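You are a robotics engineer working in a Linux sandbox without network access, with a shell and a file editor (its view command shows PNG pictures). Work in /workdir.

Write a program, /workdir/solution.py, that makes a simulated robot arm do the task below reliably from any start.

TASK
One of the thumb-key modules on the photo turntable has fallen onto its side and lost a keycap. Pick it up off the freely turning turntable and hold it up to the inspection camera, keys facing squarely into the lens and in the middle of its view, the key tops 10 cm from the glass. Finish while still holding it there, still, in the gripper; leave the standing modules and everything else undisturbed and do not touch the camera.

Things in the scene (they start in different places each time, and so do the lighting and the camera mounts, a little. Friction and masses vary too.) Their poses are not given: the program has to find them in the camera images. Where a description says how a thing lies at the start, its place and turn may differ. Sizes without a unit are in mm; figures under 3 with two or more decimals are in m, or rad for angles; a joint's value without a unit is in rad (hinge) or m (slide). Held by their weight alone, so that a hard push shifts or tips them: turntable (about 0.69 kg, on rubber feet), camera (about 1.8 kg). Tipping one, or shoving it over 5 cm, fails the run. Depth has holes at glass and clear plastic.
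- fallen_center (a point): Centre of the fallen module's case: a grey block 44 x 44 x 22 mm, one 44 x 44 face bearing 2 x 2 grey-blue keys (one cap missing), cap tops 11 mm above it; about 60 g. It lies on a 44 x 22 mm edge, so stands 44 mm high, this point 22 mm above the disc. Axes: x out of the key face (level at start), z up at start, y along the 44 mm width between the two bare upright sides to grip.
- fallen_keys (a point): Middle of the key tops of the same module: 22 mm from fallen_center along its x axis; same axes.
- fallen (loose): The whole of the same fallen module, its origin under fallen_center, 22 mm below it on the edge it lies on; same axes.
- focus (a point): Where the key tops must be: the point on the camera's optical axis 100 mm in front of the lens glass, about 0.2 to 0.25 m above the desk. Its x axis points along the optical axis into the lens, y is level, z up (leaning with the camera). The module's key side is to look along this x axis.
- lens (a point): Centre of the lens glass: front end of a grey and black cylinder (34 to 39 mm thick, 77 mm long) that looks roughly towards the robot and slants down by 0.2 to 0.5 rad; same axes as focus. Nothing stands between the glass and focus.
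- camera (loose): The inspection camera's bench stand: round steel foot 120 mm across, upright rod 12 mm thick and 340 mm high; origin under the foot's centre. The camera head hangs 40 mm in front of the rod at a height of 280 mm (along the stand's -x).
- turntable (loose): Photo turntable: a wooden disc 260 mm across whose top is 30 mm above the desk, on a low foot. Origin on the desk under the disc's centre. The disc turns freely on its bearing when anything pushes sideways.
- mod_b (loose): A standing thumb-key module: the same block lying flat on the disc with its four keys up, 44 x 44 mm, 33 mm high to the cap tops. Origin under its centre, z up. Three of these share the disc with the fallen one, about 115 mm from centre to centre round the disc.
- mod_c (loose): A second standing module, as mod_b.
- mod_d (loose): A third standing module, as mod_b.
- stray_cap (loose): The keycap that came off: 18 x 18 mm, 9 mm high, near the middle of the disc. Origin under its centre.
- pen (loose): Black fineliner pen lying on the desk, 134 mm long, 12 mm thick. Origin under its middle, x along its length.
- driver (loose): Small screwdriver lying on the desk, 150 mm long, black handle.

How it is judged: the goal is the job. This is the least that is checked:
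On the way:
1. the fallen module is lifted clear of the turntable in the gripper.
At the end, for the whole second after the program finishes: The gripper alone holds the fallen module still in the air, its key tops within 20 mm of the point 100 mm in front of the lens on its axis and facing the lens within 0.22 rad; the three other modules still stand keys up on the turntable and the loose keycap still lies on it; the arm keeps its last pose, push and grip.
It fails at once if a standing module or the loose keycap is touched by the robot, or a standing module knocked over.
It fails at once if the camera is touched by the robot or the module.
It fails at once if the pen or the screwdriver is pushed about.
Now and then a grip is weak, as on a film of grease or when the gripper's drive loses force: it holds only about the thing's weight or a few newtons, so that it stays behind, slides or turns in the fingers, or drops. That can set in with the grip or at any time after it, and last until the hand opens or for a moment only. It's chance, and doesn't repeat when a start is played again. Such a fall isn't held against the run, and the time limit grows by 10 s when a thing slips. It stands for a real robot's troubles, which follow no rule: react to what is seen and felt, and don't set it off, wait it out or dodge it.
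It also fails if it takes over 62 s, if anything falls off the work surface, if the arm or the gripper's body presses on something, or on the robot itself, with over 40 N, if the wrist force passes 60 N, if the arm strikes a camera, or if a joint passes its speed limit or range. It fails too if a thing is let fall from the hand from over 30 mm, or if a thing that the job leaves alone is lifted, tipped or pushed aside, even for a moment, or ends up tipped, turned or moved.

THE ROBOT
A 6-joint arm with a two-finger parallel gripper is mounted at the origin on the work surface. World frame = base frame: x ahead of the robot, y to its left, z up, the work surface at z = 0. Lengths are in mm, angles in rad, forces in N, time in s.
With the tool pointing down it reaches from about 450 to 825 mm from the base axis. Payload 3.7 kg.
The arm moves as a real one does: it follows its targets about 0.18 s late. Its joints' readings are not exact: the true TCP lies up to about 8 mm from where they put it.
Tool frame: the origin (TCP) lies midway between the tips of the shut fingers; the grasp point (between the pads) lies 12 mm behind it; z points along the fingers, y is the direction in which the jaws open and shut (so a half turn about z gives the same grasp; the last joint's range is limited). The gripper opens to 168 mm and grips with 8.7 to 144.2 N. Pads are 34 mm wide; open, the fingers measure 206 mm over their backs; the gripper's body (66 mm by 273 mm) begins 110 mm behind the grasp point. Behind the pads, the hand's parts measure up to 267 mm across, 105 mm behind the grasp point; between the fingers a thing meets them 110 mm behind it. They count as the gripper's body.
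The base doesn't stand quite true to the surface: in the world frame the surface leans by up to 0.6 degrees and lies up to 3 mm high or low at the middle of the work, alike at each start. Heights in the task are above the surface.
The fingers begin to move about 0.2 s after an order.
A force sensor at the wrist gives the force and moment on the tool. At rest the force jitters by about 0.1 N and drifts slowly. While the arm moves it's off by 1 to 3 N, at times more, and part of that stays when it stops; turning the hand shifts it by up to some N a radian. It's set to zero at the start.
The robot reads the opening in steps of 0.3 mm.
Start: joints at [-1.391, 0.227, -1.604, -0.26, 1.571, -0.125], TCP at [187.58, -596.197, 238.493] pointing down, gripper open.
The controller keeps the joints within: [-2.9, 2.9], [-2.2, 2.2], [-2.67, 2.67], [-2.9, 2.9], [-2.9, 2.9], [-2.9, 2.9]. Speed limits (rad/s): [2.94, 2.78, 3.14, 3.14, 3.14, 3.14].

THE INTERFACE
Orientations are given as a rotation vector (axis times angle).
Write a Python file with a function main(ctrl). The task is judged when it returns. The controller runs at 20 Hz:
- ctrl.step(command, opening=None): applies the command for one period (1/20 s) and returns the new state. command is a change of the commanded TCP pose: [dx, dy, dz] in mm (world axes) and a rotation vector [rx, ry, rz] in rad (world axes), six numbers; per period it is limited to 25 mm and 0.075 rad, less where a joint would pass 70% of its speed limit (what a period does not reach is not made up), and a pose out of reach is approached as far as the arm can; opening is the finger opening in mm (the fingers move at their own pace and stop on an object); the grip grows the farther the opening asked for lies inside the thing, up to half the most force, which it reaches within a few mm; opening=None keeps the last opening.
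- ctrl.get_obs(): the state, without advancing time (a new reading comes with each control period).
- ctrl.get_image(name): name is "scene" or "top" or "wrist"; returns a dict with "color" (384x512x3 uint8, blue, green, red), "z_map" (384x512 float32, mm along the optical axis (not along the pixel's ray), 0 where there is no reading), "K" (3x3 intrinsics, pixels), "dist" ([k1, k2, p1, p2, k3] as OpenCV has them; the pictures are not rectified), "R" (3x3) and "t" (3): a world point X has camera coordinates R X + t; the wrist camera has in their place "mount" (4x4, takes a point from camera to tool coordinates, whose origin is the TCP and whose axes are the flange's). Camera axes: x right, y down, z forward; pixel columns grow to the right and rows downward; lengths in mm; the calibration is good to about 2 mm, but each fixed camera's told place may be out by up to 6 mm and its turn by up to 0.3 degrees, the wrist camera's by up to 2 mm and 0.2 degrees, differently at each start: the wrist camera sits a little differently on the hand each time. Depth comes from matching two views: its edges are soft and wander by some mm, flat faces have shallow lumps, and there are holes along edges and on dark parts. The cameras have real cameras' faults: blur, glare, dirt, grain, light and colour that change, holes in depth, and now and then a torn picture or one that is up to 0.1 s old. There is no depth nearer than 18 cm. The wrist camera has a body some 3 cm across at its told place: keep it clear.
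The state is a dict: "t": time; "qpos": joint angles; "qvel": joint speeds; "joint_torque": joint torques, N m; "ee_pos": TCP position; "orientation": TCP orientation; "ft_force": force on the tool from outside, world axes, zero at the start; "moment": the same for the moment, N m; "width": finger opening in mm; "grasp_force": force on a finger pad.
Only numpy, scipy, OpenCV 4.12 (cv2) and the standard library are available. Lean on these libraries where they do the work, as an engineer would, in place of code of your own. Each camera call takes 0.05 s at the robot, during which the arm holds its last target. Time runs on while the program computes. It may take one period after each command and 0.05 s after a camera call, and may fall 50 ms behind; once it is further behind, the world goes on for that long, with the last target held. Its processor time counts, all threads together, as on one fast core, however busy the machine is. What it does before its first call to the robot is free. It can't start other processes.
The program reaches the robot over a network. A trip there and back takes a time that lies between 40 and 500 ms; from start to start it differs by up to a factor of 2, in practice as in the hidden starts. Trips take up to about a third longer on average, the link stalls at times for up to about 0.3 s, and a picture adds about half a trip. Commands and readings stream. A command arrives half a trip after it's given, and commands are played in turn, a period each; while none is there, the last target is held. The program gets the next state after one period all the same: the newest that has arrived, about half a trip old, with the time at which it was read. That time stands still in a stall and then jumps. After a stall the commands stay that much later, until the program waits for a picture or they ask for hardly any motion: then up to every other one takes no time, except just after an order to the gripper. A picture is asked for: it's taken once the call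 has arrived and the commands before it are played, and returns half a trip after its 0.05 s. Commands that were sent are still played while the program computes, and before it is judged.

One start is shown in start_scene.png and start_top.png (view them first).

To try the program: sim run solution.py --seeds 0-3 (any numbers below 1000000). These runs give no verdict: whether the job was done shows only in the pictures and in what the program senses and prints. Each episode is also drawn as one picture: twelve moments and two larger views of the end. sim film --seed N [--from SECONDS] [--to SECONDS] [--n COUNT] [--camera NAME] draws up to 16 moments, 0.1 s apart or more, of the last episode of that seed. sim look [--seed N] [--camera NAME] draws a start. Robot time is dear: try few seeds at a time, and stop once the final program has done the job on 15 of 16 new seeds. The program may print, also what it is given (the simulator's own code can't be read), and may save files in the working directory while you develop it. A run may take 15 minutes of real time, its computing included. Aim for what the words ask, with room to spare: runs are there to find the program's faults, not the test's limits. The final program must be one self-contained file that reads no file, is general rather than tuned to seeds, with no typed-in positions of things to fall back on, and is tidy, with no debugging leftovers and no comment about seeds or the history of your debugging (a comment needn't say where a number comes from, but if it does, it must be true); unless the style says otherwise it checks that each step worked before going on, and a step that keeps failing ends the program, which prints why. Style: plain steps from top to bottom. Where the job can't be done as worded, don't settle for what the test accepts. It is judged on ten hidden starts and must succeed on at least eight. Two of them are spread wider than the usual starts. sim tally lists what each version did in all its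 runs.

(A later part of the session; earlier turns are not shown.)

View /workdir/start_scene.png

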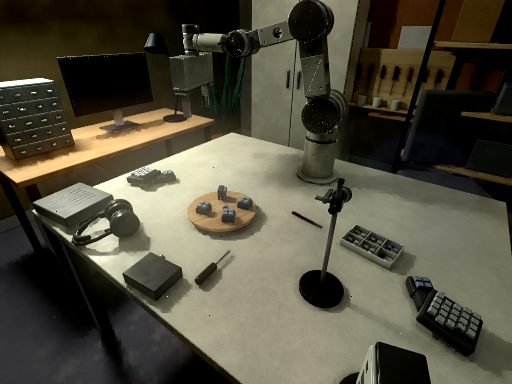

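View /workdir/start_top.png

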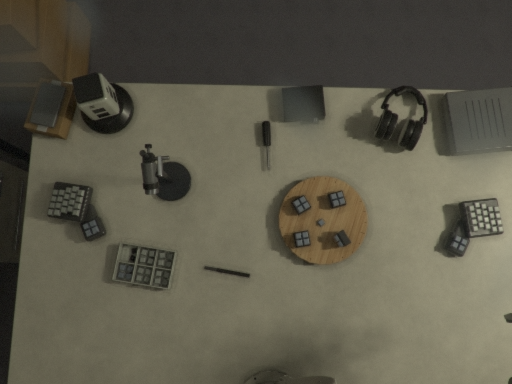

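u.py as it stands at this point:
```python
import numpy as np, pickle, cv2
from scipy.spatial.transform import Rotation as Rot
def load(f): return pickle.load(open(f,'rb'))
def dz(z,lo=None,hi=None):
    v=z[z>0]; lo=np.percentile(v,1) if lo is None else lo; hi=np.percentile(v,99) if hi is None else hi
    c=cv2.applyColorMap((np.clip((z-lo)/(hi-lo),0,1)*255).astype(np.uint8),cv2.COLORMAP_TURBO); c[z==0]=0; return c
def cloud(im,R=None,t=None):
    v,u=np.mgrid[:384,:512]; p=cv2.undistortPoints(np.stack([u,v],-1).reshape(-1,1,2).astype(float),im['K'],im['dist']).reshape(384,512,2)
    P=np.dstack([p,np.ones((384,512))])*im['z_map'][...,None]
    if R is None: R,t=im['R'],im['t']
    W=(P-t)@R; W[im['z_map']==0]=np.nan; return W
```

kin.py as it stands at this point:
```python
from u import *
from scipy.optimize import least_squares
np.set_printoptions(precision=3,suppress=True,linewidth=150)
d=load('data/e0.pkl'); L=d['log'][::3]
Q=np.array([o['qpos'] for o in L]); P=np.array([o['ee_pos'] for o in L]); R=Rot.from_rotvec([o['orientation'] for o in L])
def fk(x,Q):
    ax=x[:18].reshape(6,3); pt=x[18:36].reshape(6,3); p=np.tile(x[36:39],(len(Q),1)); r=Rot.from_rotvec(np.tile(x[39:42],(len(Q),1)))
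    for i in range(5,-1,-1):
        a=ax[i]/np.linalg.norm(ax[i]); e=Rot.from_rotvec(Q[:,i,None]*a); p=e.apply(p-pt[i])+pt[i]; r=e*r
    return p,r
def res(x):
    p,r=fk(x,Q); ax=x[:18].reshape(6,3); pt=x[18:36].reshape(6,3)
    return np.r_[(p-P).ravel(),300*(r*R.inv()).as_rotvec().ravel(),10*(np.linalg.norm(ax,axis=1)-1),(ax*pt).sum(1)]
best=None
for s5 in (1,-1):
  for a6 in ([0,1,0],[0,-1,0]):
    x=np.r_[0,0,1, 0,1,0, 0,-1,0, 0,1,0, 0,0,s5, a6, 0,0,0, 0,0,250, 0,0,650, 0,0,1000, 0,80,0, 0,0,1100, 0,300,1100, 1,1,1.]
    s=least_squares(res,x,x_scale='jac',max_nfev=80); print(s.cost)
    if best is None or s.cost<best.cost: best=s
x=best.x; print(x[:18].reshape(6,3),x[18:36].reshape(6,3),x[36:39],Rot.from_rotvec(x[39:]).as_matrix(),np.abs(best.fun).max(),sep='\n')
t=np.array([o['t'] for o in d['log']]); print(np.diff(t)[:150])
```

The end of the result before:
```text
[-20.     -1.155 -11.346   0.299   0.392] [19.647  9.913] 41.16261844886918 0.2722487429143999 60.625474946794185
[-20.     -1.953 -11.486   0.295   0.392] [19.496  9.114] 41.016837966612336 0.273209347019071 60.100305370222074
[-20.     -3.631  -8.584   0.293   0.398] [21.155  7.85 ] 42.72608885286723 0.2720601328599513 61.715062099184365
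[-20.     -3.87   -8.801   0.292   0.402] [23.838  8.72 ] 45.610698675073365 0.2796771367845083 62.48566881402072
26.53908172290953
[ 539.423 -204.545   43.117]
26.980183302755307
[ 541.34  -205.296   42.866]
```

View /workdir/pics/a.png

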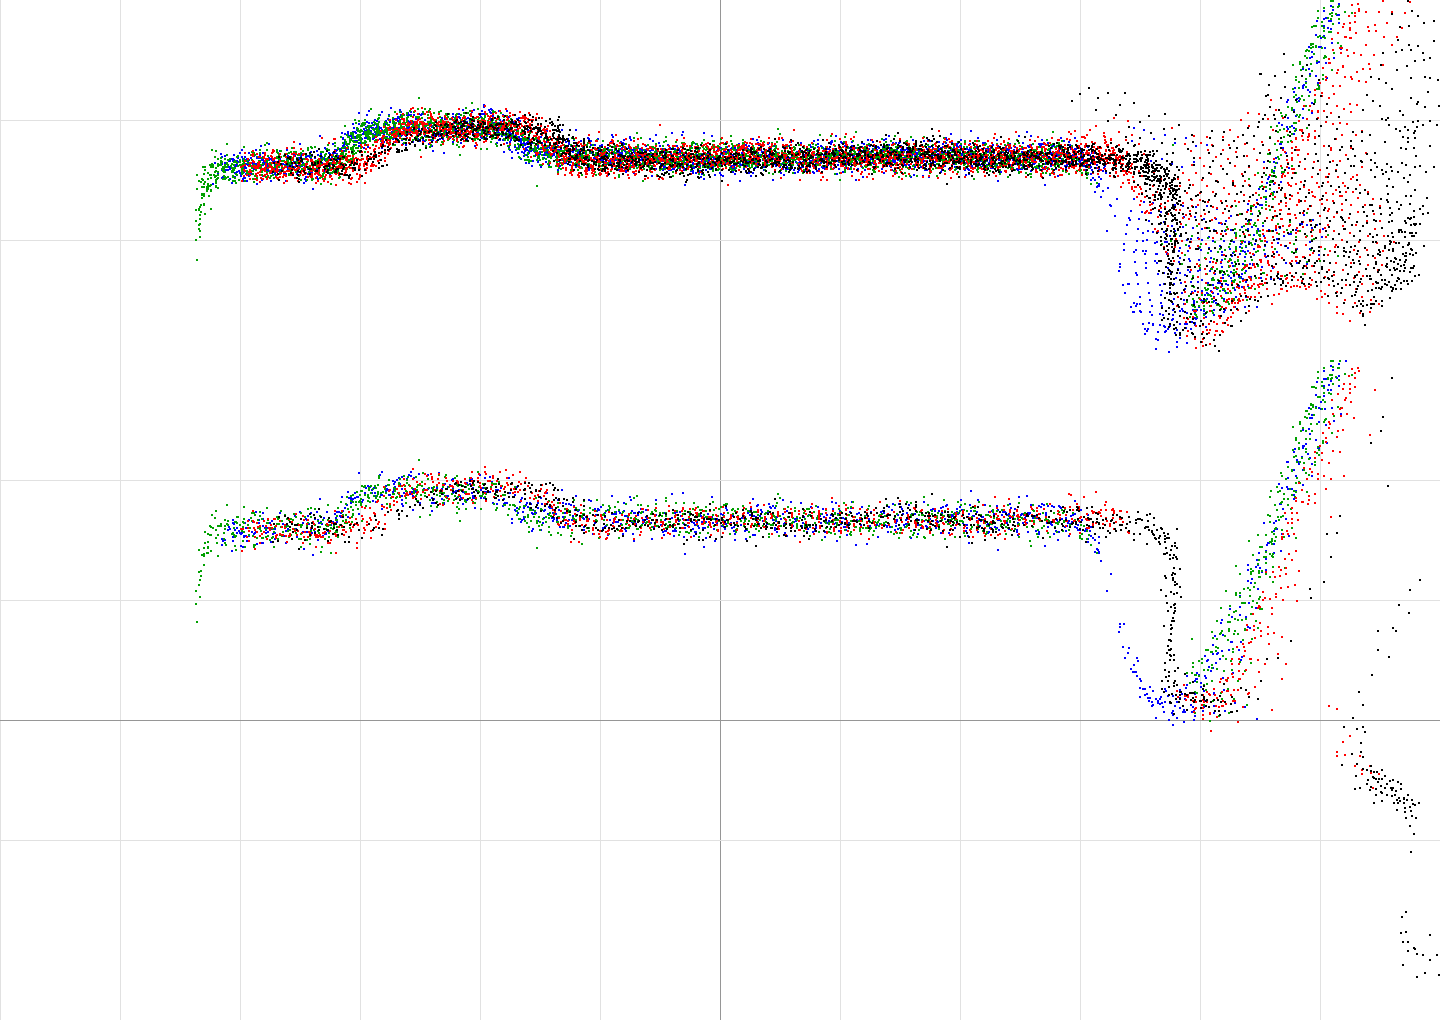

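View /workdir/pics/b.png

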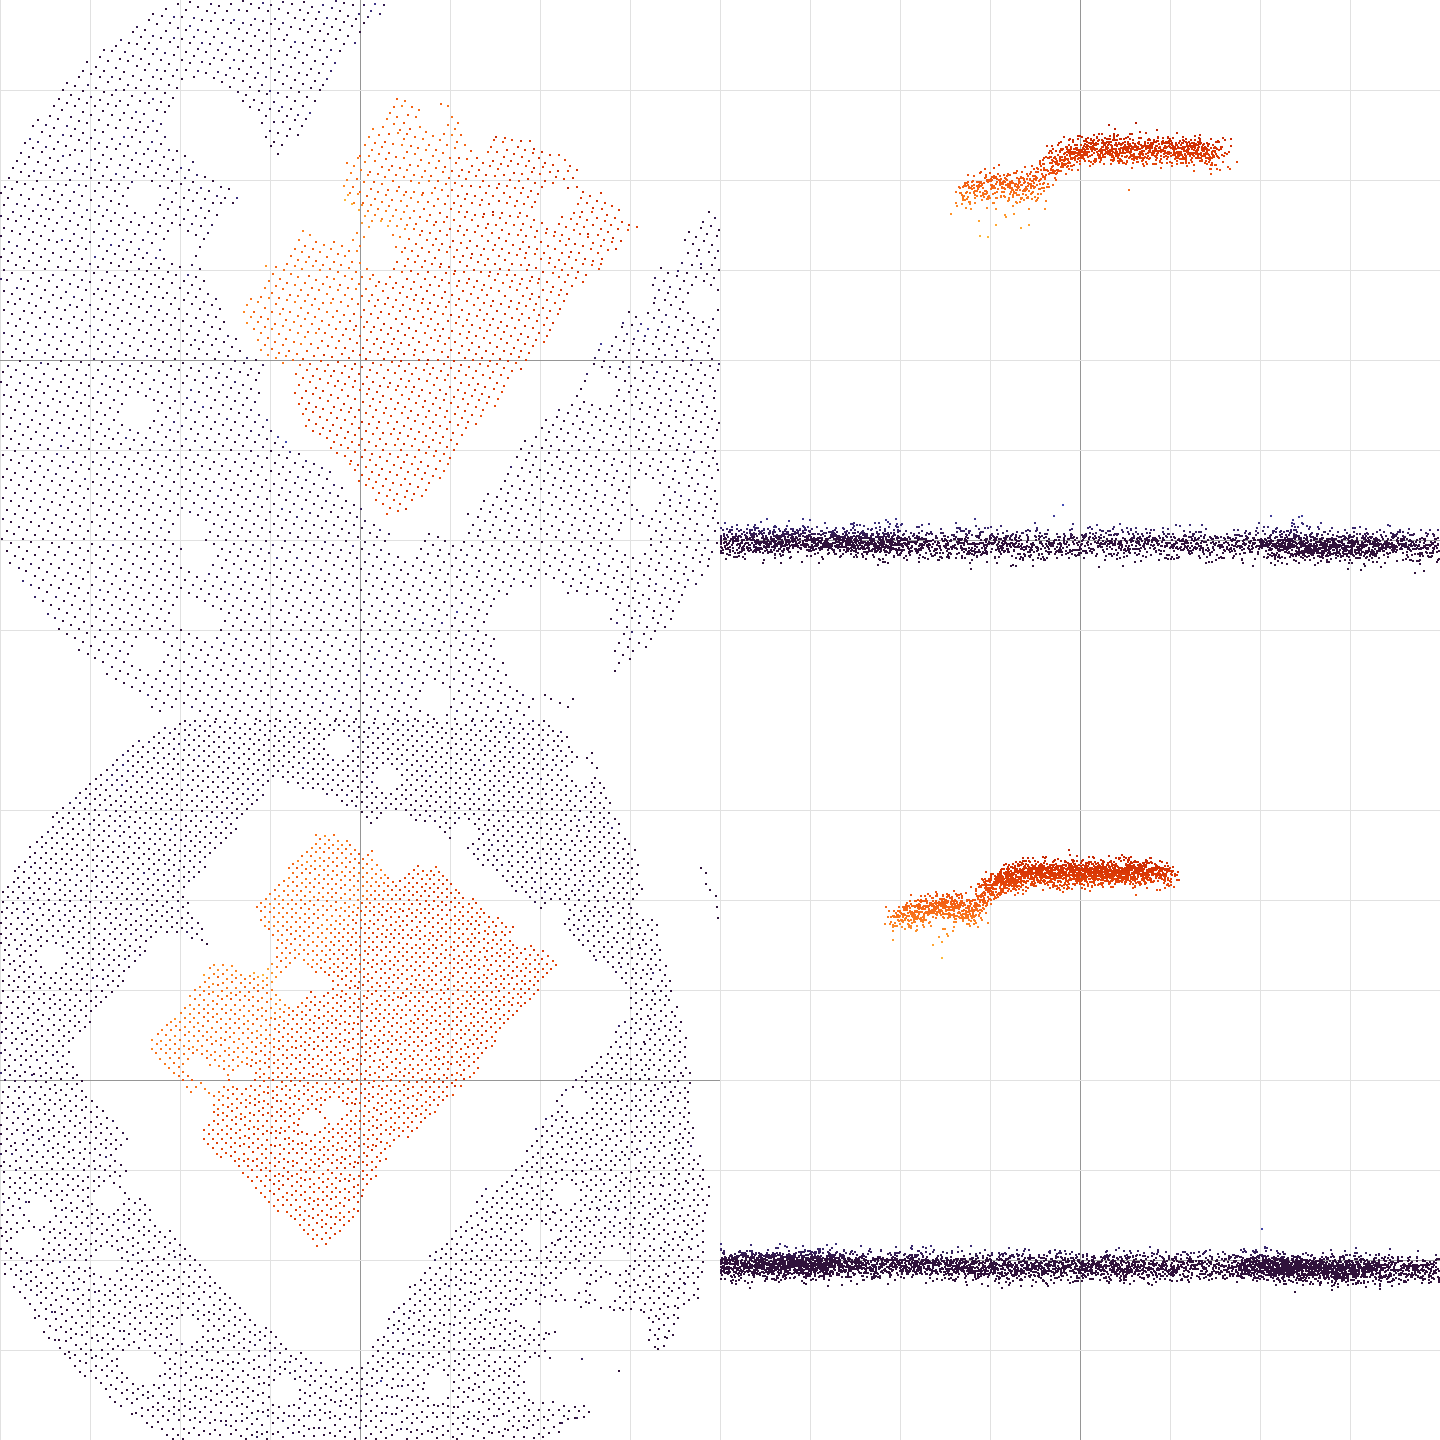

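```bash
cd /workdir; cat > solution.py <<'E'
"""Pick the fallen thumb-key module off the turntable and hold it up to the inspection camera.

Units are mm, rad, N and s. Poses are 4x4 matrices. The module's frame has its origin in the
middle of the case and x out of the key face; the lens frame has x along the axis into the lens.
"""
from itertools import product
from types import SimpleNamespace

import cv2
import numpy as np
from scipy import ndimage
from scipy.optimize import least_squares
from scipy.spatial import cKDTree
from scipy.spatial.transform import Rotation

# Arm
PERIOD = 0.05
SHOULDER_HEIGHT, UPPER_ARM, FOREARM = 309.58, 334.6, 325.74
SIDE_OFFSET, WRIST_LINK, TOOL_LENGTH = 78.0, 230.16, 313.39
JOINT_LIMIT = np.array([2.9, 2.2, 2.67, 2.9, 2.9, 2.9]) - 0.04
JOINT_SPEED = 0.6 * np.array([2.94, 2.78, 3.14, 3.14, 3.14, 3.14])
TURN_SPEED = 1.4

# Gripper
FULL_OPENING, SQUEEZE_OPENING = 168.0, 30.0
PAD_HALF_WIDTH, FINGER_THICKNESS = 17.0, 19.0
FIRM_GRIP = 30.0

# Things
CASE_HALF = np.array([11.0, 22.0, 22.0])
KEYS_CENTRE, KEYS_HALF = np.array([11.0, 0.0, 0.0]), np.array([11.0, 17.5, 17.5])
KEY_TOPS = 22.0
DISC_RADIUS, DISC_HEIGHT = 130.0, 30.0
HEAD_HEIGHT, ROD_HEIGHT, ROD_TO_PIVOT, PIVOT_TO_LENS, BARREL_LENGTH = 280.0, 340.0, 40.0, 44.0, 77.0
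FOCUS_DISTANCE = 100.0
# How the module can lie: its pitch, and the heights of its centre and its top above the support.
RESTS = {"on edge": (0.0, 22.0, 44.0), "keys up": (-np.pi / 2, 11.0, 33.0),
         "keys down": (np.pi / 2, 22.0, 33.0)}

HOVER, TEST_LIFT = 75.0, 20.0
MAX_PICKS, MAX_LOOKS = 5, 3
UP = np.array([0.0, 0.0, 1.0])


class Failure(Exception):
    """A step keeps failing, so the job cannot go on."""


# ---------------------------------------------------------------- geometry

def pose(position=(0, 0, 0), yaw=0.0, pitch=0.0, roll=0.0):
    T = np.eye(4)
    T[:3, :3] = Rotation.from_euler("ZYX", [yaw, pitch, roll]).as_matrix()
    T[:3, 3] = position
    return T


def tool_pose(position, yaw, lean):
    """Tool pointing down with its x axis at `yaw`, the fingers swung towards that axis by `lean`."""
    return pose(position, yaw, -lean, np.pi)


def shifted(T, offset):
    T = T.copy()
    T[..., :3, 3] += offset
    return T


def to_world(T, points):
    return points @ T[:3, :3].T + T[:3, 3]


def to_local(T, points):
    return (points - T[..., None, :3, 3]) @ T[..., :3, :3]


def difference(A, B):
    """Shift and rotation vector that take pose A to pose B."""
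    turn = Rotation.from_matrix(B[..., :3, :3] @ np.swapaxes(A[..., :3, :3], -1, -2))
    return np.concatenate([B[..., :3, 3] - A[..., :3, 3], turn.as_rotvec()], axis=-1)


def close_to(A, B, distance, angle):
    d = difference(A, B)
    return np.linalg.norm(d[:3]) < distance and np.linalg.norm(d[3:]) < angle


def bearing(vector):
    return np.arctan2(vector[1], vector[0])


def box_distance(points, centre, half, radius=0.0):
    """Signed distance to a box with rounded edges."""
    d = np.abs(points - centre) - half + radius
    return np.linalg.norm(np.maximum(d, 0), axis=-1) + np.minimum(d.max(axis=-1), 0) - radius


def thin(points, cell):
    """One point for each cell of a grid."""
    keys = np.floor(points / cell).astype(np.int64) @ [1 << 40, 1 << 20, 1]
    return points[np.unique(keys, return_index=True)[1]]


def at_most(points, count):
    return points[np.linspace(0, len(points) - 1, min(count, len(points))).astype(int)]


# ---------------------------------------------------------------- kinematics and clearance

def forward(q):
    q1, q2, q3, q4, q5, q6 = q
    reach = UPPER_ARM * np.sin(q2) + FOREARM * np.sin(q2 - q3)
    height = SHOULDER_HEIGHT + UPPER_ARM * np.cos(q2) + FOREARM * np.cos(q2 - q3)
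    return (pose(yaw=q1) @ pose((reach, SIDE_OFFSET, height), pitch=q2 - q3 + q4)
            @ pose((0, 0, WRIST_LINK), yaw=q5) @ pose(pitch=-np.pi / 2 - q6, roll=np.pi / 2)
            @ pose((0, 0, TOOL_LENGTH)))


def inverse(T):
    """Joints (elbow up, wrist as at the start) for one or many poses; NaN when out of range."""
    x, y, z = T[..., :3, 0], T[..., :3, 1], T[..., :3, 2]
    wrist = T[..., :3, 3] - TOOL_LENGTH * z
    with np.errstate(invalid="ignore"):
        q1 = (np.arctan2(wrist[..., 1], wrist[..., 0])
              - np.arcsin(SIDE_OFFSET / np.hypot(wrist[..., 0], wrist[..., 1])))
        out = np.stack([np.cos(q1), np.sin(q1), 0 * q1], axis=-1)
        side = np.cross(UP, out)
        q5 = np.arccos(-(z * side).sum(-1))
        link_pitch = np.arctan2(-z[..., 2], (z * out).sum(-1))
        link = np.sin(link_pitch)[..., None] * out + np.cos(link_pitch)[..., None] * UP
        q6 = np.arctan2((link * y).sum(-1), (link * x).sum(-1))
        arm = wrist - WRIST_LINK * link
        reach, height = (arm * out).sum(-1), arm[..., 2] - SHOULDER_HEIGHT
        bend = np.arccos((reach**2 + height**2 - UPPER_ARM**2 - FOREARM**2) / (2 * UPPER_ARM * FOREARM))
        q2 = np.arctan2(reach, height) - np.arctan2(FOREARM * np.sin(bend), UPPER_ARM + FOREARM * np.cos(bend))
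        q = np.stack([q1, q2, -bend, link_pitch - q2 - bend, q5, -q6], axis=-1)
        usable = (np.abs(q) < JOINT_LIMIT).all(-1) & (np.sin(q5) > 0.35) & (bend > 0.3)
        usable &= (reach > 150) | (height > 150)  # keeps the wrist off the base column
    return np.where(usable[..., None], q, np.nan)


def strain(T):
    """Cost of coming near a joint limit or a singularity; infinite when out of range."""
    q = inverse(T)
    cost = (6 * np.maximum(-q[..., 2] - 2.48, 0) + 2 * np.maximum(np.abs(q[..., 5]) - 2.7, 0)
            + np.maximum(np.abs(q[..., 4] - np.pi / 2) - 0.8, 0))
    return np.nan_to_num(cost, nan=np.inf)


def hand_clearance(T, points, opening):
    """Least distance from fingers, gripper body and wrist camera to the points, for each pose."""
    local = to_local(T, points)
    local[..., 1] = np.abs(local[..., 1])
    boxes = [((0, (opening + FINGER_THICKNESS) / 2, -60), (PAD_HALF_WIDTH, FINGER_THICKNESS / 2, 60)),
             ((0, 0, -235), (33, 137, 118)), ((70, 0, -225), (45, 30, 30))]
    return np.min([box_distance(local, *box).min(axis=-1, initial=np.inf) for box in boxes], axis=0)


# ---------------------------------------------------------------- the robot

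class Robot:
    """Keeps track of the commanded pose, plays smooth paths and takes pictures at rest."""

    def __init__(self, ctrl):
        self.ctrl = ctrl
        self.obs = ctrl.get_obs()
        self.target = self.measured()
        self.opening = FULL_OPENING
        self.mount_error = np.zeros(3)

    def measured(self):
        T = pose(self.obs["ee_pos"])
        T[:3, :3] = Rotation.from_rotvec(self.obs["orientation"]).as_matrix()
        return T

    def holding(self):
        return self.obs["width"] > SQUEEZE_OPENING + 2

    def step(self, T):
        self.obs = self.ctrl.step(difference(self.target, T), self.opening)
        self.target = T

    def wait(self, seconds):
        for _ in range(round(seconds / PERIOD)):
            self.step(self.target)

    def move_fingers(self, opening, seconds):
        for self.opening in np.linspace(self.opening, opening, round(seconds / PERIOD) + 1)[1:]:
            self.step(self.target)

    def follow(self, path, speed, carrying=False):
        """Play a list of poses with soft start and stop; a carry ends early if the hand is empty."""
        moves = difference(path[:-1], path[1:])
        joint_moves = np.nan_to_num(np.abs(np.diff(inverse(path), axis=0)))
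        times = np.max([np.linalg.norm(moves[:, :3], axis=1) / speed,
                        np.linalg.norm(moves[:, 3:], axis=1) / TURN_SPEED,
                        (joint_moves / JOINT_SPEED).max(axis=1)], axis=0) + 1e-6
        clock = np.r_[0, np.cumsum(times)]
        ramp = np.hanning(10 if clock[-1] < 0.8 else 16)[1:-1]
        progress = np.cumsum(np.convolve(np.ones(int(clock[-1] / PERIOD) + 1), ramp))
        for s in np.interp(progress / progress[-1] * clock[-1], clock, np.arange(len(path))):
            if carrying and not self.holding():
                return
            i = min(int(s), len(moves) - 1)
            self.step(self.advance(path[i], (s - i) * moves[i]))

    @staticmethod
    def advance(T, move):
        T = shifted(T, move[:3])
        T[:3, :3] = Rotation.from_rotvec(move[3:]).as_matrix() @ T[:3, :3]
        return T

    def straight(self, goal, speed):
        move = difference(self.target, goal)
        path = np.array([self.advance(self.target, s * move) for s in np.linspace(0, 1, 8)])
        if np.isnan(inverse(path)).any():
            raise Failure("a straight move leaves the arm's range")
        self.follow(path, speed)

    def travel(self, goal, obstacles, carrying=False):
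        """Swing to the goal in joint space, bowing the path up or inwards to keep clear of things."""
        ends = inverse(np.array([self.target, goal]))
        if np.isnan(ends).any():
            raise Failure("a pose is out of the arm's range")
        direct = np.array([forward(q) for q in np.linspace(*ends, 21)])
        bow = np.sin(np.linspace(0, np.pi, len(direct)))[:, None]
        inwards = -direct[:, :3, 3] * [1, 1, 0] / np.hypot(direct[:, :1, 3], direct[:, 1:2, 3])
        opening = max(self.opening, 2 * CASE_HALF[1])
        wanted = min(40, 0.8 * hand_clearance(direct[[0, -1]], obstacles, opening).min())
        for rise, pull in [(0, 0), (40, 0), (40, 50), (100, 50), (100, 120), (180, 60), (260, 60)]:
            path = shifted(direct, bow * (rise * UP + pull * inwards))
            smooth = (np.abs(np.diff(inverse(path), axis=0)) < 1).all()
            if smooth and hand_clearance(path, obstacles, opening).min() > wanted:
                return self.follow(path, 350 if carrying else 470, carrying)
        raise Failure("no clear path for the hand")

    def look(self):
        """Wrist camera's points in the tool frame, taken with the arm at rest."""
        self.wait(0.3)
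        for _ in range(MAX_LOOKS):
            image = self.ctrl.get_image("wrist")
            self.obs = self.ctrl.get_obs()
            if np.abs(self.obs["qvel"]).max() < 0.02:
                break
        if not close_to(self.target, self.measured(), 3, 0.015):
            self.target = self.measured()
        return to_world(image["mount"], depth_points(image, 12)) - self.mount_error

    def scan(self):
        """Wrist camera's points in the world frame, without the hand's own parts."""
        points = self.look()
        own = (np.abs(points[:, 0]) < 40) & (points[:, 2] < 15)
        return to_world(self.measured(), points[~own])


# ---------------------------------------------------------------- seeing

def depth_points(image, max_jump):
    """Points in the camera frame, leaving out those smeared across a jump in depth."""
    z = image["z_map"]
    kernel = np.ones((3, 3), np.uint8)
    jump = cv2.dilate(z, kernel) - cv2.erode(np.where(z > 0, z, np.float32(1e6)), kernel)
    v, u = np.nonzero((z > 0) & (jump < max_jump))
    if len(u) == 0:
        return np.empty((0, 3))
    rays = cv2.undistortPoints(np.stack([u, v], axis=1)[:, None].astype(np.float32), image["K"], image["dist"])
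    return np.c_[rays[:, 0], np.ones(len(u))] * z[v, u, None]


def blobs(points, cell):
    """The points in groups that hang together as seen from above, largest first."""
    if len(points) == 0:
        return []
    cells = ((points[:, :2] - points[:, :2].min(axis=0)) / cell).astype(int)
    grid = np.zeros(cells.max(axis=0) + 1, bool)
    grid[tuple(cells.T)] = True
    labels, count = ndimage.label(grid, np.ones((3, 3)))
    labels = labels[tuple(cells.T)]
    return sorted((points[labels == k + 1] for k in range(count)), key=len, reverse=True)


def until_seen(what, attempt):
    for _ in range(MAX_LOOKS):
        result = attempt()
        if result is not None:
            return result
    raise Failure(f"cannot make out {what}")


def survey_desk(ctrl):
    """Rough places of the disc and the camera head, and everything that stands up, from above."""
    image = ctrl.get_image("top")
    points = (depth_points(image, 60) - image["t"]) @ image["R"]
    x, y, z = points.T
    points = points[(x > 200) & (x < 1100) & (y > -1.3 * x) & (np.abs(y) < 800) & (z > -30) & (z < 380)]

    cell = 5.0
    edges = [np.arange(200, 1100, cell), np.arange(-800, 800, cell)]
    x, y, z = points.T
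    raised = np.histogram2d(x, y, edges, weights=(z > DISC_HEIGHT / 2) & (z < 90))[0]
    raised /= np.maximum(np.histogram2d(x, y, edges)[0], 1)
    radius = cell * np.hypot(*np.mgrid[-32:33, -32:33])
    inside, ring = radius < DISC_RADIUS - 5, (radius > DISC_RADIUS + 5) & (radius < DISC_RADIUS + 30)
    match = cv2.filter2D(raised, -1, inside / inside.sum() - ring / ring.sum(), borderType=cv2.BORDER_CONSTANT)
    i, j = np.unravel_index(match.argmax(), match.shape)
    disc = np.array([edges[0][i] + cell / 2, edges[1][j] + cell / 2, DISC_HEIGHT])

    heads = [b for b in blobs(points[(z > HEAD_HEIGHT - 25) & (z < ROD_HEIGHT + 15)], 10)
             if len(b) > 40 and np.ptp(b[:, :2], axis=0).max() < 180]
    if match.max() < 0.6 or not heads:
        return None
    head = np.r_[np.median(heads[0][:, :2], axis=0), HEAD_HEIGHT]
    stand = head * [1, 1, 0] + np.arange(0, ROD_HEIGHT, 15)[:, None] * UP
    return disc, head, np.vstack([thin(points[z > 22], 20), stand])


def measure_mount_error(robot):
    """Offset of the wrist camera's points, from where they put the V grooves of the open pads."""
    points = robot.look()
    half = robot.obs["width"] / 2
    x, y, z = points.T
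    x, y, z = points[(z > -50) & (z < -10) & (np.abs(x) < 10) & (np.abs(np.abs(y) - half - 3) < 7)].T
    if min((y > 0).sum(), (y < 0).sum()) < 50:
        return None
    fit = least_squares(lambda p: np.abs(y - p[1]) - half - p[2] + 0.5 * np.abs(x - p[0]), [0, 0, 6],
                        loss="cauchy", f_scale=0.5)
    return np.r_[fit.x[:2], 0] if np.abs(fit.x[:2]).max() < 5 else None


def view_pose(point, lean, distance, turn=0.0):
    """Tool pose that shows the point just above the fingers in the wrist picture."""
    T = tool_pose((0, 0, 0), bearing(point) + turn, lean)
    return shifted(T, point - T[:3, :3] @ [93 - 0.19 * distance, 0, distance - 220])


def go_and_view(robot, point, leans, distance, obstacles):
    views = np.array([view_pose(point, lean, distance + back) for back in (0, 60, 140) for lean in leans])
    usable = (strain(views) < 0.3) & (hand_clearance(views, obstacles, robot.opening) > 35)
    if not usable.any():
        raise Failure(f"no safe viewpoint for {point.round()}")
    robot.travel(views[usable.argmax()], obstacles)


def measure_lens(robot, head):
    """Lens pose from a fit of the stepped barrel; the rod behind it says where along its axis it is."""
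    points = robot.scan()
    points = points[np.linalg.norm(points - head, axis=1) < 100]
    if len(points) < 500:
        return None
    rod_top = points[points[:, 2] > HEAD_HEIGHT + 30]
    if len(rod_top) < 20:
        return None
    rod = np.median(rod_top[:, :2], axis=0)
    rod += 4 * rod / np.linalg.norm(rod)  # only its near side is seen
    front = points[(np.linalg.norm(points[:, :2] - rod, axis=1) > 68) & (points[:, 2] > HEAD_HEIGHT - 40)]
    if len(front) < 50:
        return None
    yaw = bearing(rod - np.median(front[:, :2], axis=0))

    def lens_pose(p):
        return pose(p[:3], p[3], -p[4]) @ pose((-PIVOT_TO_LENS, 0, 0))

    def off_barrel(p, points):
        x, y, z = to_local(lens_pose(p), points).T
        return np.hypot(y, z) - np.interp(x, [11, 15, 25, 29], [16.5, 19.5, 19.5, 17])

    def rod_gap(p):
        return (rod - p[:2]) @ [np.cos(p[3]), np.sin(p[3])] - ROD_TO_PIVOT

    p = np.r_[rod - ROD_TO_PIVOT * np.array([np.cos(yaw), np.sin(yaw)]), HEAD_HEIGHT - 3, yaw, 0.35]
    for band in (12, 5, 3):
        x, _, z = to_local(lens_pose(p), points).T
        barrel = at_most(points[(x > 3) & (x < BARREL_LENGTH - 5) & (z > 3)
                                & (np.abs(off_barrel(p, points)) < band)], 1500)
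        if len(barrel) < 300:
            return None
        p = least_squares(lambda p: np.r_[off_barrel(p, barrel), rod_gap(p)], p, loss="soft_l1",
                          x_scale=[1, 1, 1, 0.03, 0.03], max_nfev=25).x
    plausible = (np.std(off_barrel(p, barrel)) < 1.3 and abs(rod_gap(p)) < 7
                 and abs(p[2] - HEAD_HEIGHT) < 20 and 0.05 < p[4] < 0.7)
    return lens_pose(p) if plausible else None


def off_module(T, points):
    """Signed distance of the points from the module's surface."""
    local = to_local(T, points)
    return np.minimum(box_distance(local, 0, CASE_HALF, 3), box_distance(local, KEYS_CENTRE, KEYS_HALF, 3))


def fit_module(make_pose, starts, scales, points, steps):
    """The best of several fits of the module's shape: its pose and its mean capped distance."""
    fits = [make_pose(least_squares(lambda p: off_module(make_pose(p), points), start, loss="soft_l1",
                                    f_scale=0.7, x_scale=scales, max_nfev=steps).x) for start in starts]
    errors = [np.minimum(np.abs(off_module(T, points)), 4).mean() for T in fits]
    return fits[np.argmin(errors)], min(errors)


def fit_resting(points, rest, position, yaws, count, steps):
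    return fit_module(lambda p: pose(p[:3], p[3], RESTS[rest][0]), [np.r_[position, yaw] for yaw in yaws],
                      [1, 1, 1, 0.05], at_most(points, count), steps)


def lacks_a_cap(T, points):
    local = to_local(T, points)
    tops = local[local[:, 0] > KEY_TOPS - 2.5, 1:]
    counts = [(np.abs(tops - cap).max(axis=1) < 6).sum() for cap in product((-9.5, 9.5), repeat=2)]
    return min(counts) < 0.3 * np.median(counts)


def find_module(robot, disc, near):
    """The module that is not standing with four keys up, on the disc or the desk, and what is around it."""
    points = robot.scan()
    points = points[np.linalg.norm(points[:, :2] - near[:2], axis=1) < 330]
    on_disc = np.linalg.norm(points[:, :2] - disc[:2], axis=1) < DISC_RADIUS + 6
    heights = points[:, 2] - DISC_HEIGHT * on_disc
    level = np.abs(heights) < 12
    if level.sum() < 1000:
        return None
    heights -= np.median(heights[level])
    raised = points[heights > 5]
    found = []
    for blob in blobs(points[(heights > 26) & (heights < 70)], 3):
        if len(blob) < 120:
            break
        (x, y), sides, angle = cv2.minAreaRect(blob[:, :2].astype(np.float32))
        if min(sides) < 15 or not 30 < max(sides) < 62:
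            continue
        top = np.percentile(blob[:, 2], 80)
        support = np.median(points[level, 2] - DISC_HEIGHT * on_disc[level])
        support += DISC_HEIGHT * (np.hypot(x - disc[0], y - disc[1]) < DISC_RADIUS)
        own = raised[cKDTree(blob[:, :2]).query(raised[:, :2], distance_upper_bound=6)[0] < 6]
        own = own[own[:, 2] > top - 24]
        fits = []
        for rest, (_, centre_height, top_height) in RESTS.items():
            if top - support > top_height - 5:
                yaws = np.radians(angle) + np.pi / 2 * np.arange(4 if rest == "on edge" else 1)
                T, error = fit_resting(own, rest, (x, y, top - top_height + centre_height), yaws, 250, 10)
                fits.append((error + 0.04 * min(abs(top - support - top_height), 10), rest, T))
        if fits:
            error, rest, T = min(fits, key=lambda fit: fit[0])
            if error < 1.5 and (rest != "keys up" or lacks_a_cap(T, own)):
                found.append((error - (rest == "on edge"), rest, T))
    if not found:
        return None
    _, rest, T = min(found, key=lambda fit: fit[0])
    around = raised[(off_module(T, raised) > 5) & (np.linalg.norm(raised - T[:3, 3], axis=1) < 200)]
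    close = np.linalg.norm(around - T[:3, 3], axis=1) < 85
    return SimpleNamespace(pose=T, rest=rest, around=np.vstack([thin(around[close], 3), thin(around[~close], 12)]))


def refine_module(robot, module):
    """The module's pose from close by, with the hand turned as it will grip."""
    points = robot.scan()
    T = module.pose
    floor = T[2, 3] - RESTS[module.rest][1]
    points = points[(points[:, 2] > floor + 12) & (np.linalg.norm(points - T[:3, 3], axis=1) < 50)]
    for band in (8, 4):
        own = points[off_module(T, points) < band]
        if len(own) < 300:
            return None
        T, error = fit_resting(own, module.rest, T[:3, 3], [bearing(T[:3, 1]) - np.pi / 2], 1200, 20)
    return T if error < 1.2 and close_to(T, module.pose, 12, 0.25) else None


def measure_in_hand(robot, expected):
    """The module's pose in the tool frame, or None when it is not seen between the pads."""
    points = robot.look()
    points = points[(np.abs(points[:, 1]) < 20) & (np.linalg.norm(points - expected[:3, 3], axis=1) < 42)]
    if len(points) < 300:
        return None

    def moved(p):
        return pose(expected[:3, 3] + [p[0], 0, p[1]], p[3], p[2]) @ shifted(expected, -expected[:3, 3])

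    scales = [1, 1, 0.05, 0.05]
    T, error = fit_module(moved, [np.zeros(4)], scales, at_most(points, 1000), 20)
    if error > 0.9:
        starts = [(0, slide, turn, 0) for slide in (3, 18) for turn in (-0.8, -0.4, 0, 0.4, 0.8)]
        T, error = fit_module(moved, starts, scales, at_most(points, 300), 15)
    return T if error < 1.3 else None


# ---------------------------------------------------------------- planning

def shown_poses(lens):
    """Module poses with the key tops at the focus, turned about the optical axis."""
    rolls = np.arange(-16, 16) * np.pi / 16
    return np.array([lens @ pose((-FOCUS_DISTANCE - KEY_TOPS, 0, 0), roll=roll) for roll in rolls])


def best_showing(grip, lens, stand):
    """Cost and tool pose of the best way to show a module held with `grip` (tool in module frame)."""
    tools = shown_poses(lens) @ grip
    costs = strain(tools) + 0.8 * np.abs(np.arcsin(np.clip(tools[:, 2, 1], -1, 1))) + 10 * (tools[:, 2, 2] > 0)
    for k in np.argsort(costs)[:4]:
        if costs[k] < 10 and hand_clearance(tools[k], stand, 2 * CASE_HALF[1]) > 28:
            return costs[k], tools[k]
    return np.inf, None


def lowest_finger_corner(T):
    return T[2, 3] - PAD_HALF_WIDTH * abs(T[2, 0])


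def hover_over(T):
    return shifted(T, -HOVER * T[:3, 2])


def grasp_options(module):
    """Cost, tool pose and opening for each way of gripping the module's two bare sides."""
    centre = module.pose[:3, 3]
    floor = centre[2] - RESTS[module.rest][1]
    yaw = bearing(module.pose[:3, 1]) - np.pi / 2
    if module.rest == "on edge":
        turns, leans, depths = (0, np.pi), np.linspace(-0.6, 0.6, 9), (8, 2, -4)
    else:
        turns, leans, depths = np.arange(4) * np.pi / 2, (-0.85, -0.7, 0.7, 0.85), (20,)
    for turn, lean in product(turns, leans):
        options = []
        for depth in depths:
            T = tool_pose(centre, yaw + turn, lean)
            T = shifted(T, depth * T[:3, 2])
            T = shifted(T, max(floor + 4.5 - lowest_finger_corner(T), 0) * UP)
            cost = strain(np.array([T, hover_over(T), shifted(T, HOVER * UP)])).max()
            if np.isinf(cost):
                continue
            cost += abs(lean) + 0.05 * (depths[0] - depth) + 0.02 * turn
            for opening in (64, 58, 53):
                room = hand_clearance(T, module.around, opening)
                if room > 2:
                    options.append((cost + 0.02 * (64 - opening) + 0.25 * max(8 - room, 0), T, opening))
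                if room > 8:
                    break
            if room > 8:
                break
        if options:
            yield min(options, key=lambda option: option[0])


def plan_pick(module, lens, stand):
    """The best grasp for showing the module or, failing that, for laying it on its edge in a better way."""
    to_module = np.linalg.inv(module.pose)
    grasps = [(cost, to_module @ T, opening) for cost, T, opening in grasp_options(module)]
    plans = [(cost + best_showing(grip, lens, stand)[0], grip, opening, None) for cost, grip, opening in grasps]
    if min((plan[0] for plan in plans), default=np.inf) > 2:
        centre = module.pose[:3, 3] + (RESTS["on edge"][1] - RESTS[module.rest][1]) * UP
        yaws, rolls = np.arange(-2.4, 2.5, 0.3), np.arange(4) * np.pi / 2
        places = np.array([pose(centre, bearing(centre) + yaw, 0, roll) for yaw in yaws for roll in rolls])
        for cost, grip, opening in grasps:
            tools = places @ grip
            costs = strain(tools) + strain(shifted(tools, HOVER * UP)) + np.arccos(np.clip(-tools[:, 2, 2], -1, 1))
            for k in np.argsort(costs)[:8]:
                if (tools[k, 2, 2] < -0.6 and lowest_finger_corner(tools[k]) > centre[2] - 19
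                        and hand_clearance(tools[k], module.around, opening) > 6
                        and off_module(places[k], module.around).min(initial=np.inf) > 8):
                    plans.append((2 + cost + costs[k], grip, opening, places[k]))
                    break
    cost, grip, opening, place = min(plans, key=lambda plan: plan[0], default=(np.inf, None, None, None))
    if np.isinf(cost):
        raise Failure(f"no reachable grasp with room for the fingers (module lies {module.rest})")
    return SimpleNamespace(grip=grip, opening=opening, place=place)


def stand_points(lens):
    """Points that outline the camera's barrel and rod."""
    ring = [(0, 20 * np.cos(a), 20 * np.sin(a)) for a in np.arange(8) * np.pi / 4]
    barrel = to_world(lens, np.vstack([np.add(ring, (x, 0, 0)) for x in (0, 25, 50, BARREL_LENGTH)]))
    pivot = lens[:3, 3] + PIVOT_TO_LENS * lens[:3, 0]
    rod = pivot + ROD_TO_PIVOT * np.cross(lens[:3, 1], UP)
    return np.vstack([barrel, rod + np.arange(-HEAD_HEIGHT, ROD_HEIGHT - HEAD_HEIGHT + 15, 10)[:, None] * UP])


# ---------------------------------------------------------------- steps of the job

def say(robot, text):
    print(f"{robot.obs['t']:5.1f} s  {text}")


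def let_go(robot, opening):
    robot.move_fingers(opening, 0.4)
    robot.wait(0.5)
    robot.straight(hover_over(robot.target), 150)


def pick_up(robot, module, plan, obstacles):
    """Grip the module and lift it clear. Returns its pose in the hand, or None with the hand open."""
    robot.opening = plan.opening
    robot.travel(hover_over(module.pose @ plan.grip), obstacles)
    seen = until_seen("the module from close by", lambda: refine_module(robot, module))
    correction = seen @ np.linalg.inv(module.pose)
    module.pose, module.around = seen, to_world(correction, module.around)
    grasp = module.pose @ plan.grip

    resting_force = robot.obs["ft_force"]
    robot.straight(shifted(grasp, -45 * grasp[:3, 2]), 120)
    robot.straight(grasp, 80)
    robot.wait(0.6)
    if np.linalg.norm(robot.obs["ft_force"] - resting_force) > 8:
        say(robot, "the fingers met something on the way down")
        robot.straight(hover_over(grasp), 150)
        return None

    robot.move_fingers(2 * CASE_HALF[1] - 4, 0.6)
    robot.move_fingers(SQUEEZE_OPENING, 0.2)
    for _ in range(30):
        robot.wait(PERIOD)
        if robot.obs["grasp_force"] > FIRM_GRIP:
            break
    if robot.obs["grasp_force"] < FIRM_GRIP or not 38 < robot.obs["width"] < 47:
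        say(robot, f"poor grip: {robot.obs['width']:.1f} mm, {robot.obs['grasp_force']:.1f} N")
        let_go(robot, plan.opening)
        return None

    robot.straight(shifted(grasp, TEST_LIFT * UP), 80)
    expected = np.linalg.inv(plan.grip)
    held = measure_in_hand(robot, expected)
    if held is None and robot.holding():
        held = measure_in_hand(robot, expected)
    if held is None or not close_to(held, expected, 4.5, 0.2) or robot.obs["grasp_force"] < FIRM_GRIP:
        say(robot, "the module did not come up firmly with the hand")
        if robot.holding():
            lower_and_release(robot, grasp, held, module, plan)
        else:
            let_go(robot, plan.opening)
        return None
    robot.straight(shifted(grasp, HOVER * UP), 200)
    return held


def lower_and_release(robot, tool, held, module, plan):
    """Lower the hand over `tool` until the module is on its support, then open."""
    floor = module.pose[2, 3] - RESTS[module.rest][1]
    if held is not None:
        T = tool @ held
        bottom = min(T[2, 3] - np.abs(T[2, :3]) @ CASE_HALF,
                     to_world(T, KEYS_CENTRE)[2] - np.abs(T[2, :3]) @ KEYS_HALF)
        tool = shifted(tool, max(floor + 1 - bottom, floor + 2 - lowest_finger_corner(tool)) * UP)
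    robot.straight(tool, 70)
    robot.wait(0.3)
    let_go(robot, plan.opening)


def put_down(robot, place, held, module, plan, obstacles):
    """Carry the module to `place` and set it down. Returns where to look for it next."""
    tool = place @ np.linalg.inv(held)
    if np.isinf(strain(np.array([tool, shifted(tool, HOVER * UP)])).max()) \
            or hand_clearance(tool, module.around, plan.opening) < 3:
        tool = place @ plan.grip
    robot.travel(shifted(tool, HOVER * UP), obstacles, carrying=True)
    seen = measure_in_hand(robot, held)
    if robot.holding():
        lower_and_release(robot, tool, held if seen is None else seen, module, plan)
    return robot.measured()[:3, 3]


def show(robot, held, lens, stand, obstacles):
    """Bring the keys to the focus. Returns whether they stay there, and the module's last pose in the hand."""
    first = held
    for _ in range(4):
        cost, tool = best_showing(np.linalg.inv(held), lens, stand)
        if np.isinf(cost):
            break
        if not close_to(robot.target, tool, 1, 0.01):
            robot.travel(tool, obstacles, carrying=True)
        if not robot.holding():
            break
        seen = measure_in_hand(robot, held)
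        if seen is None:
            continue
        steady, held = close_to(seen, held, 1.5, 0.05), seen
        if held[2, 3] > max(first[2, 3] + 3, 10):
            break
        if steady:
            return True, held
    return False, held


def do_job(robot):
    disc, head, obstacles = until_seen("the turntable and the camera", lambda: survey_desk(robot.ctrl))

    go_and_view(robot, head, (0.6, 0.45, 0.75, 0.3), 330, obstacles)
    robot.mount_error = until_seen("the fingers", lambda: measure_mount_error(robot))
    lens = until_seen("the lens barrel", lambda: measure_lens(robot, head))
    stand = stand_points(lens)
    obstacles = np.vstack([obstacles, stand])
    say(robot, f"lens at {lens[:3, 3].round(1)}, axis {lens[:3, 0].round(3)}")

    near = disc
    for _ in range(MAX_PICKS):
        robot.opening = FULL_OPENING
        go_and_view(robot, near, (0.15, 0.0, 0.3, -0.15, 0.45), 380, obstacles)
        module = until_seen("the fallen module", lambda: find_module(robot, disc, near))
        near = module.pose[:3, 3]
        plan = plan_pick(module, lens, stand)
        say(robot, f"module lies {module.rest} at {near.round(1)}")

        held = pick_up(robot, module, plan, obstacles)
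        if held is None:
            continue
        if plan.place is not None:
            say(robot, "laying the module down so that it can be gripped for showing")
            place = shifted(plan.place, module.pose[:3, 3] - near)
            near = put_down(robot, place, held, module, plan, obstacles)
            continue

        shown, held = show(robot, held, lens, stand, obstacles)
        if shown:
            say(robot, "the module is held still at the focus")
            return
        if robot.holding():
            say(robot, "the module is slipping: putting it back for a new grip")
            near = put_down(robot, module.pose, held, module, plan, obstacles)
        else:
            say(robot, "the module fell out of the hand")
            near = robot.measured()[:3, 3] * [1, 1, 0]
    raise Failure(f"the module is still not at the focus after {MAX_PICKS} picks")


def main(ctrl):
    robot = Robot(ctrl)
    try:
        do_job(robot)
    except Failure as failure:
        say(robot, f"stopped: {failure}")
E
cat > t2.py <<'E'
from u import *
import solution as S, time
np.set_printoptions(precision=3,suppress=True,linewidth=150)
d=load('data/e0.pkl')
for o in d['log'][::80]:
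    T=S.forward(o['qpos']); print((T[:3,3]-o['ee_pos']).round(2),(Rot.from_matrix(T[:3,:3])*Rot.from_rotvec(o['orientation']).inv()).magnitude().round(4),S.inverse(T)-o['qpos'])
class C:
    def __init__(s,v): s.v=v
    def get_obs(s): return s.v['obs']
    def step(s,*a): return s.v['obs']
    def get_image(s,n): return s.v if n=='wrist' else d[n]
def tm(f,*a):
    t=time.process_time(); r=f(*a); print(f.__name__,round(time.process_time()-t,3)); return r
disc,head,obs=tm(S.survey_desk,C(0)); print(disc,head,len(obs))
for v in d['views']:
    r=S.Robot(C(v)); print(v['name'],tm(S.measure_mount_error,r))
    if v['name'][0]=='c': L=tm(S.measure_lens,r,head); print(L if L is None else (L[:3,3],L[:3,0]))
    else: m=tm(S.find_module,r,disc,disc); print(m.rest,m.pose[:3,3],m.pose[:3,0],len(m.around)); print(tm(S.refine_module,r,m)[:3,[3,0]].T)
st=S.stand_points(L)
p=tm(S.plan_pick,m,L,st); print(p, S.inverse(m.pose@p.grip)); c,T=S.best_showing(p.grip,L,st); print(c,S.inverse(T))
r=S.Robot(C(d['views'][0])); tm(r.travel,T,obs)
E
OMP_NUM_THREADS=1 python3 t2.py
```

```text
Traceback (most recent call last):
  File "/workdir/t2.py", line 6, in <module>
    T=S.forward(o['qpos']); print((T[:3,3]-o['ee_pos']).round(2),(Rot.from_matrix(T[:3,:3])*Rot.from_rotvec(o['orientation']).inv()).magnitude().round(4),S.inverse(T)-o['qpos'])
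                                                                 ^^^^^^^^^^^^^^^^^^^^^^^^^^^^^^^^^^^^^^^^^^^^^^^^^^^^^^^^^^^^^^^^^^^^^^^^^^^^^^^^^^^^^
AttributeError: 'float' object has no attribute 'round'
```

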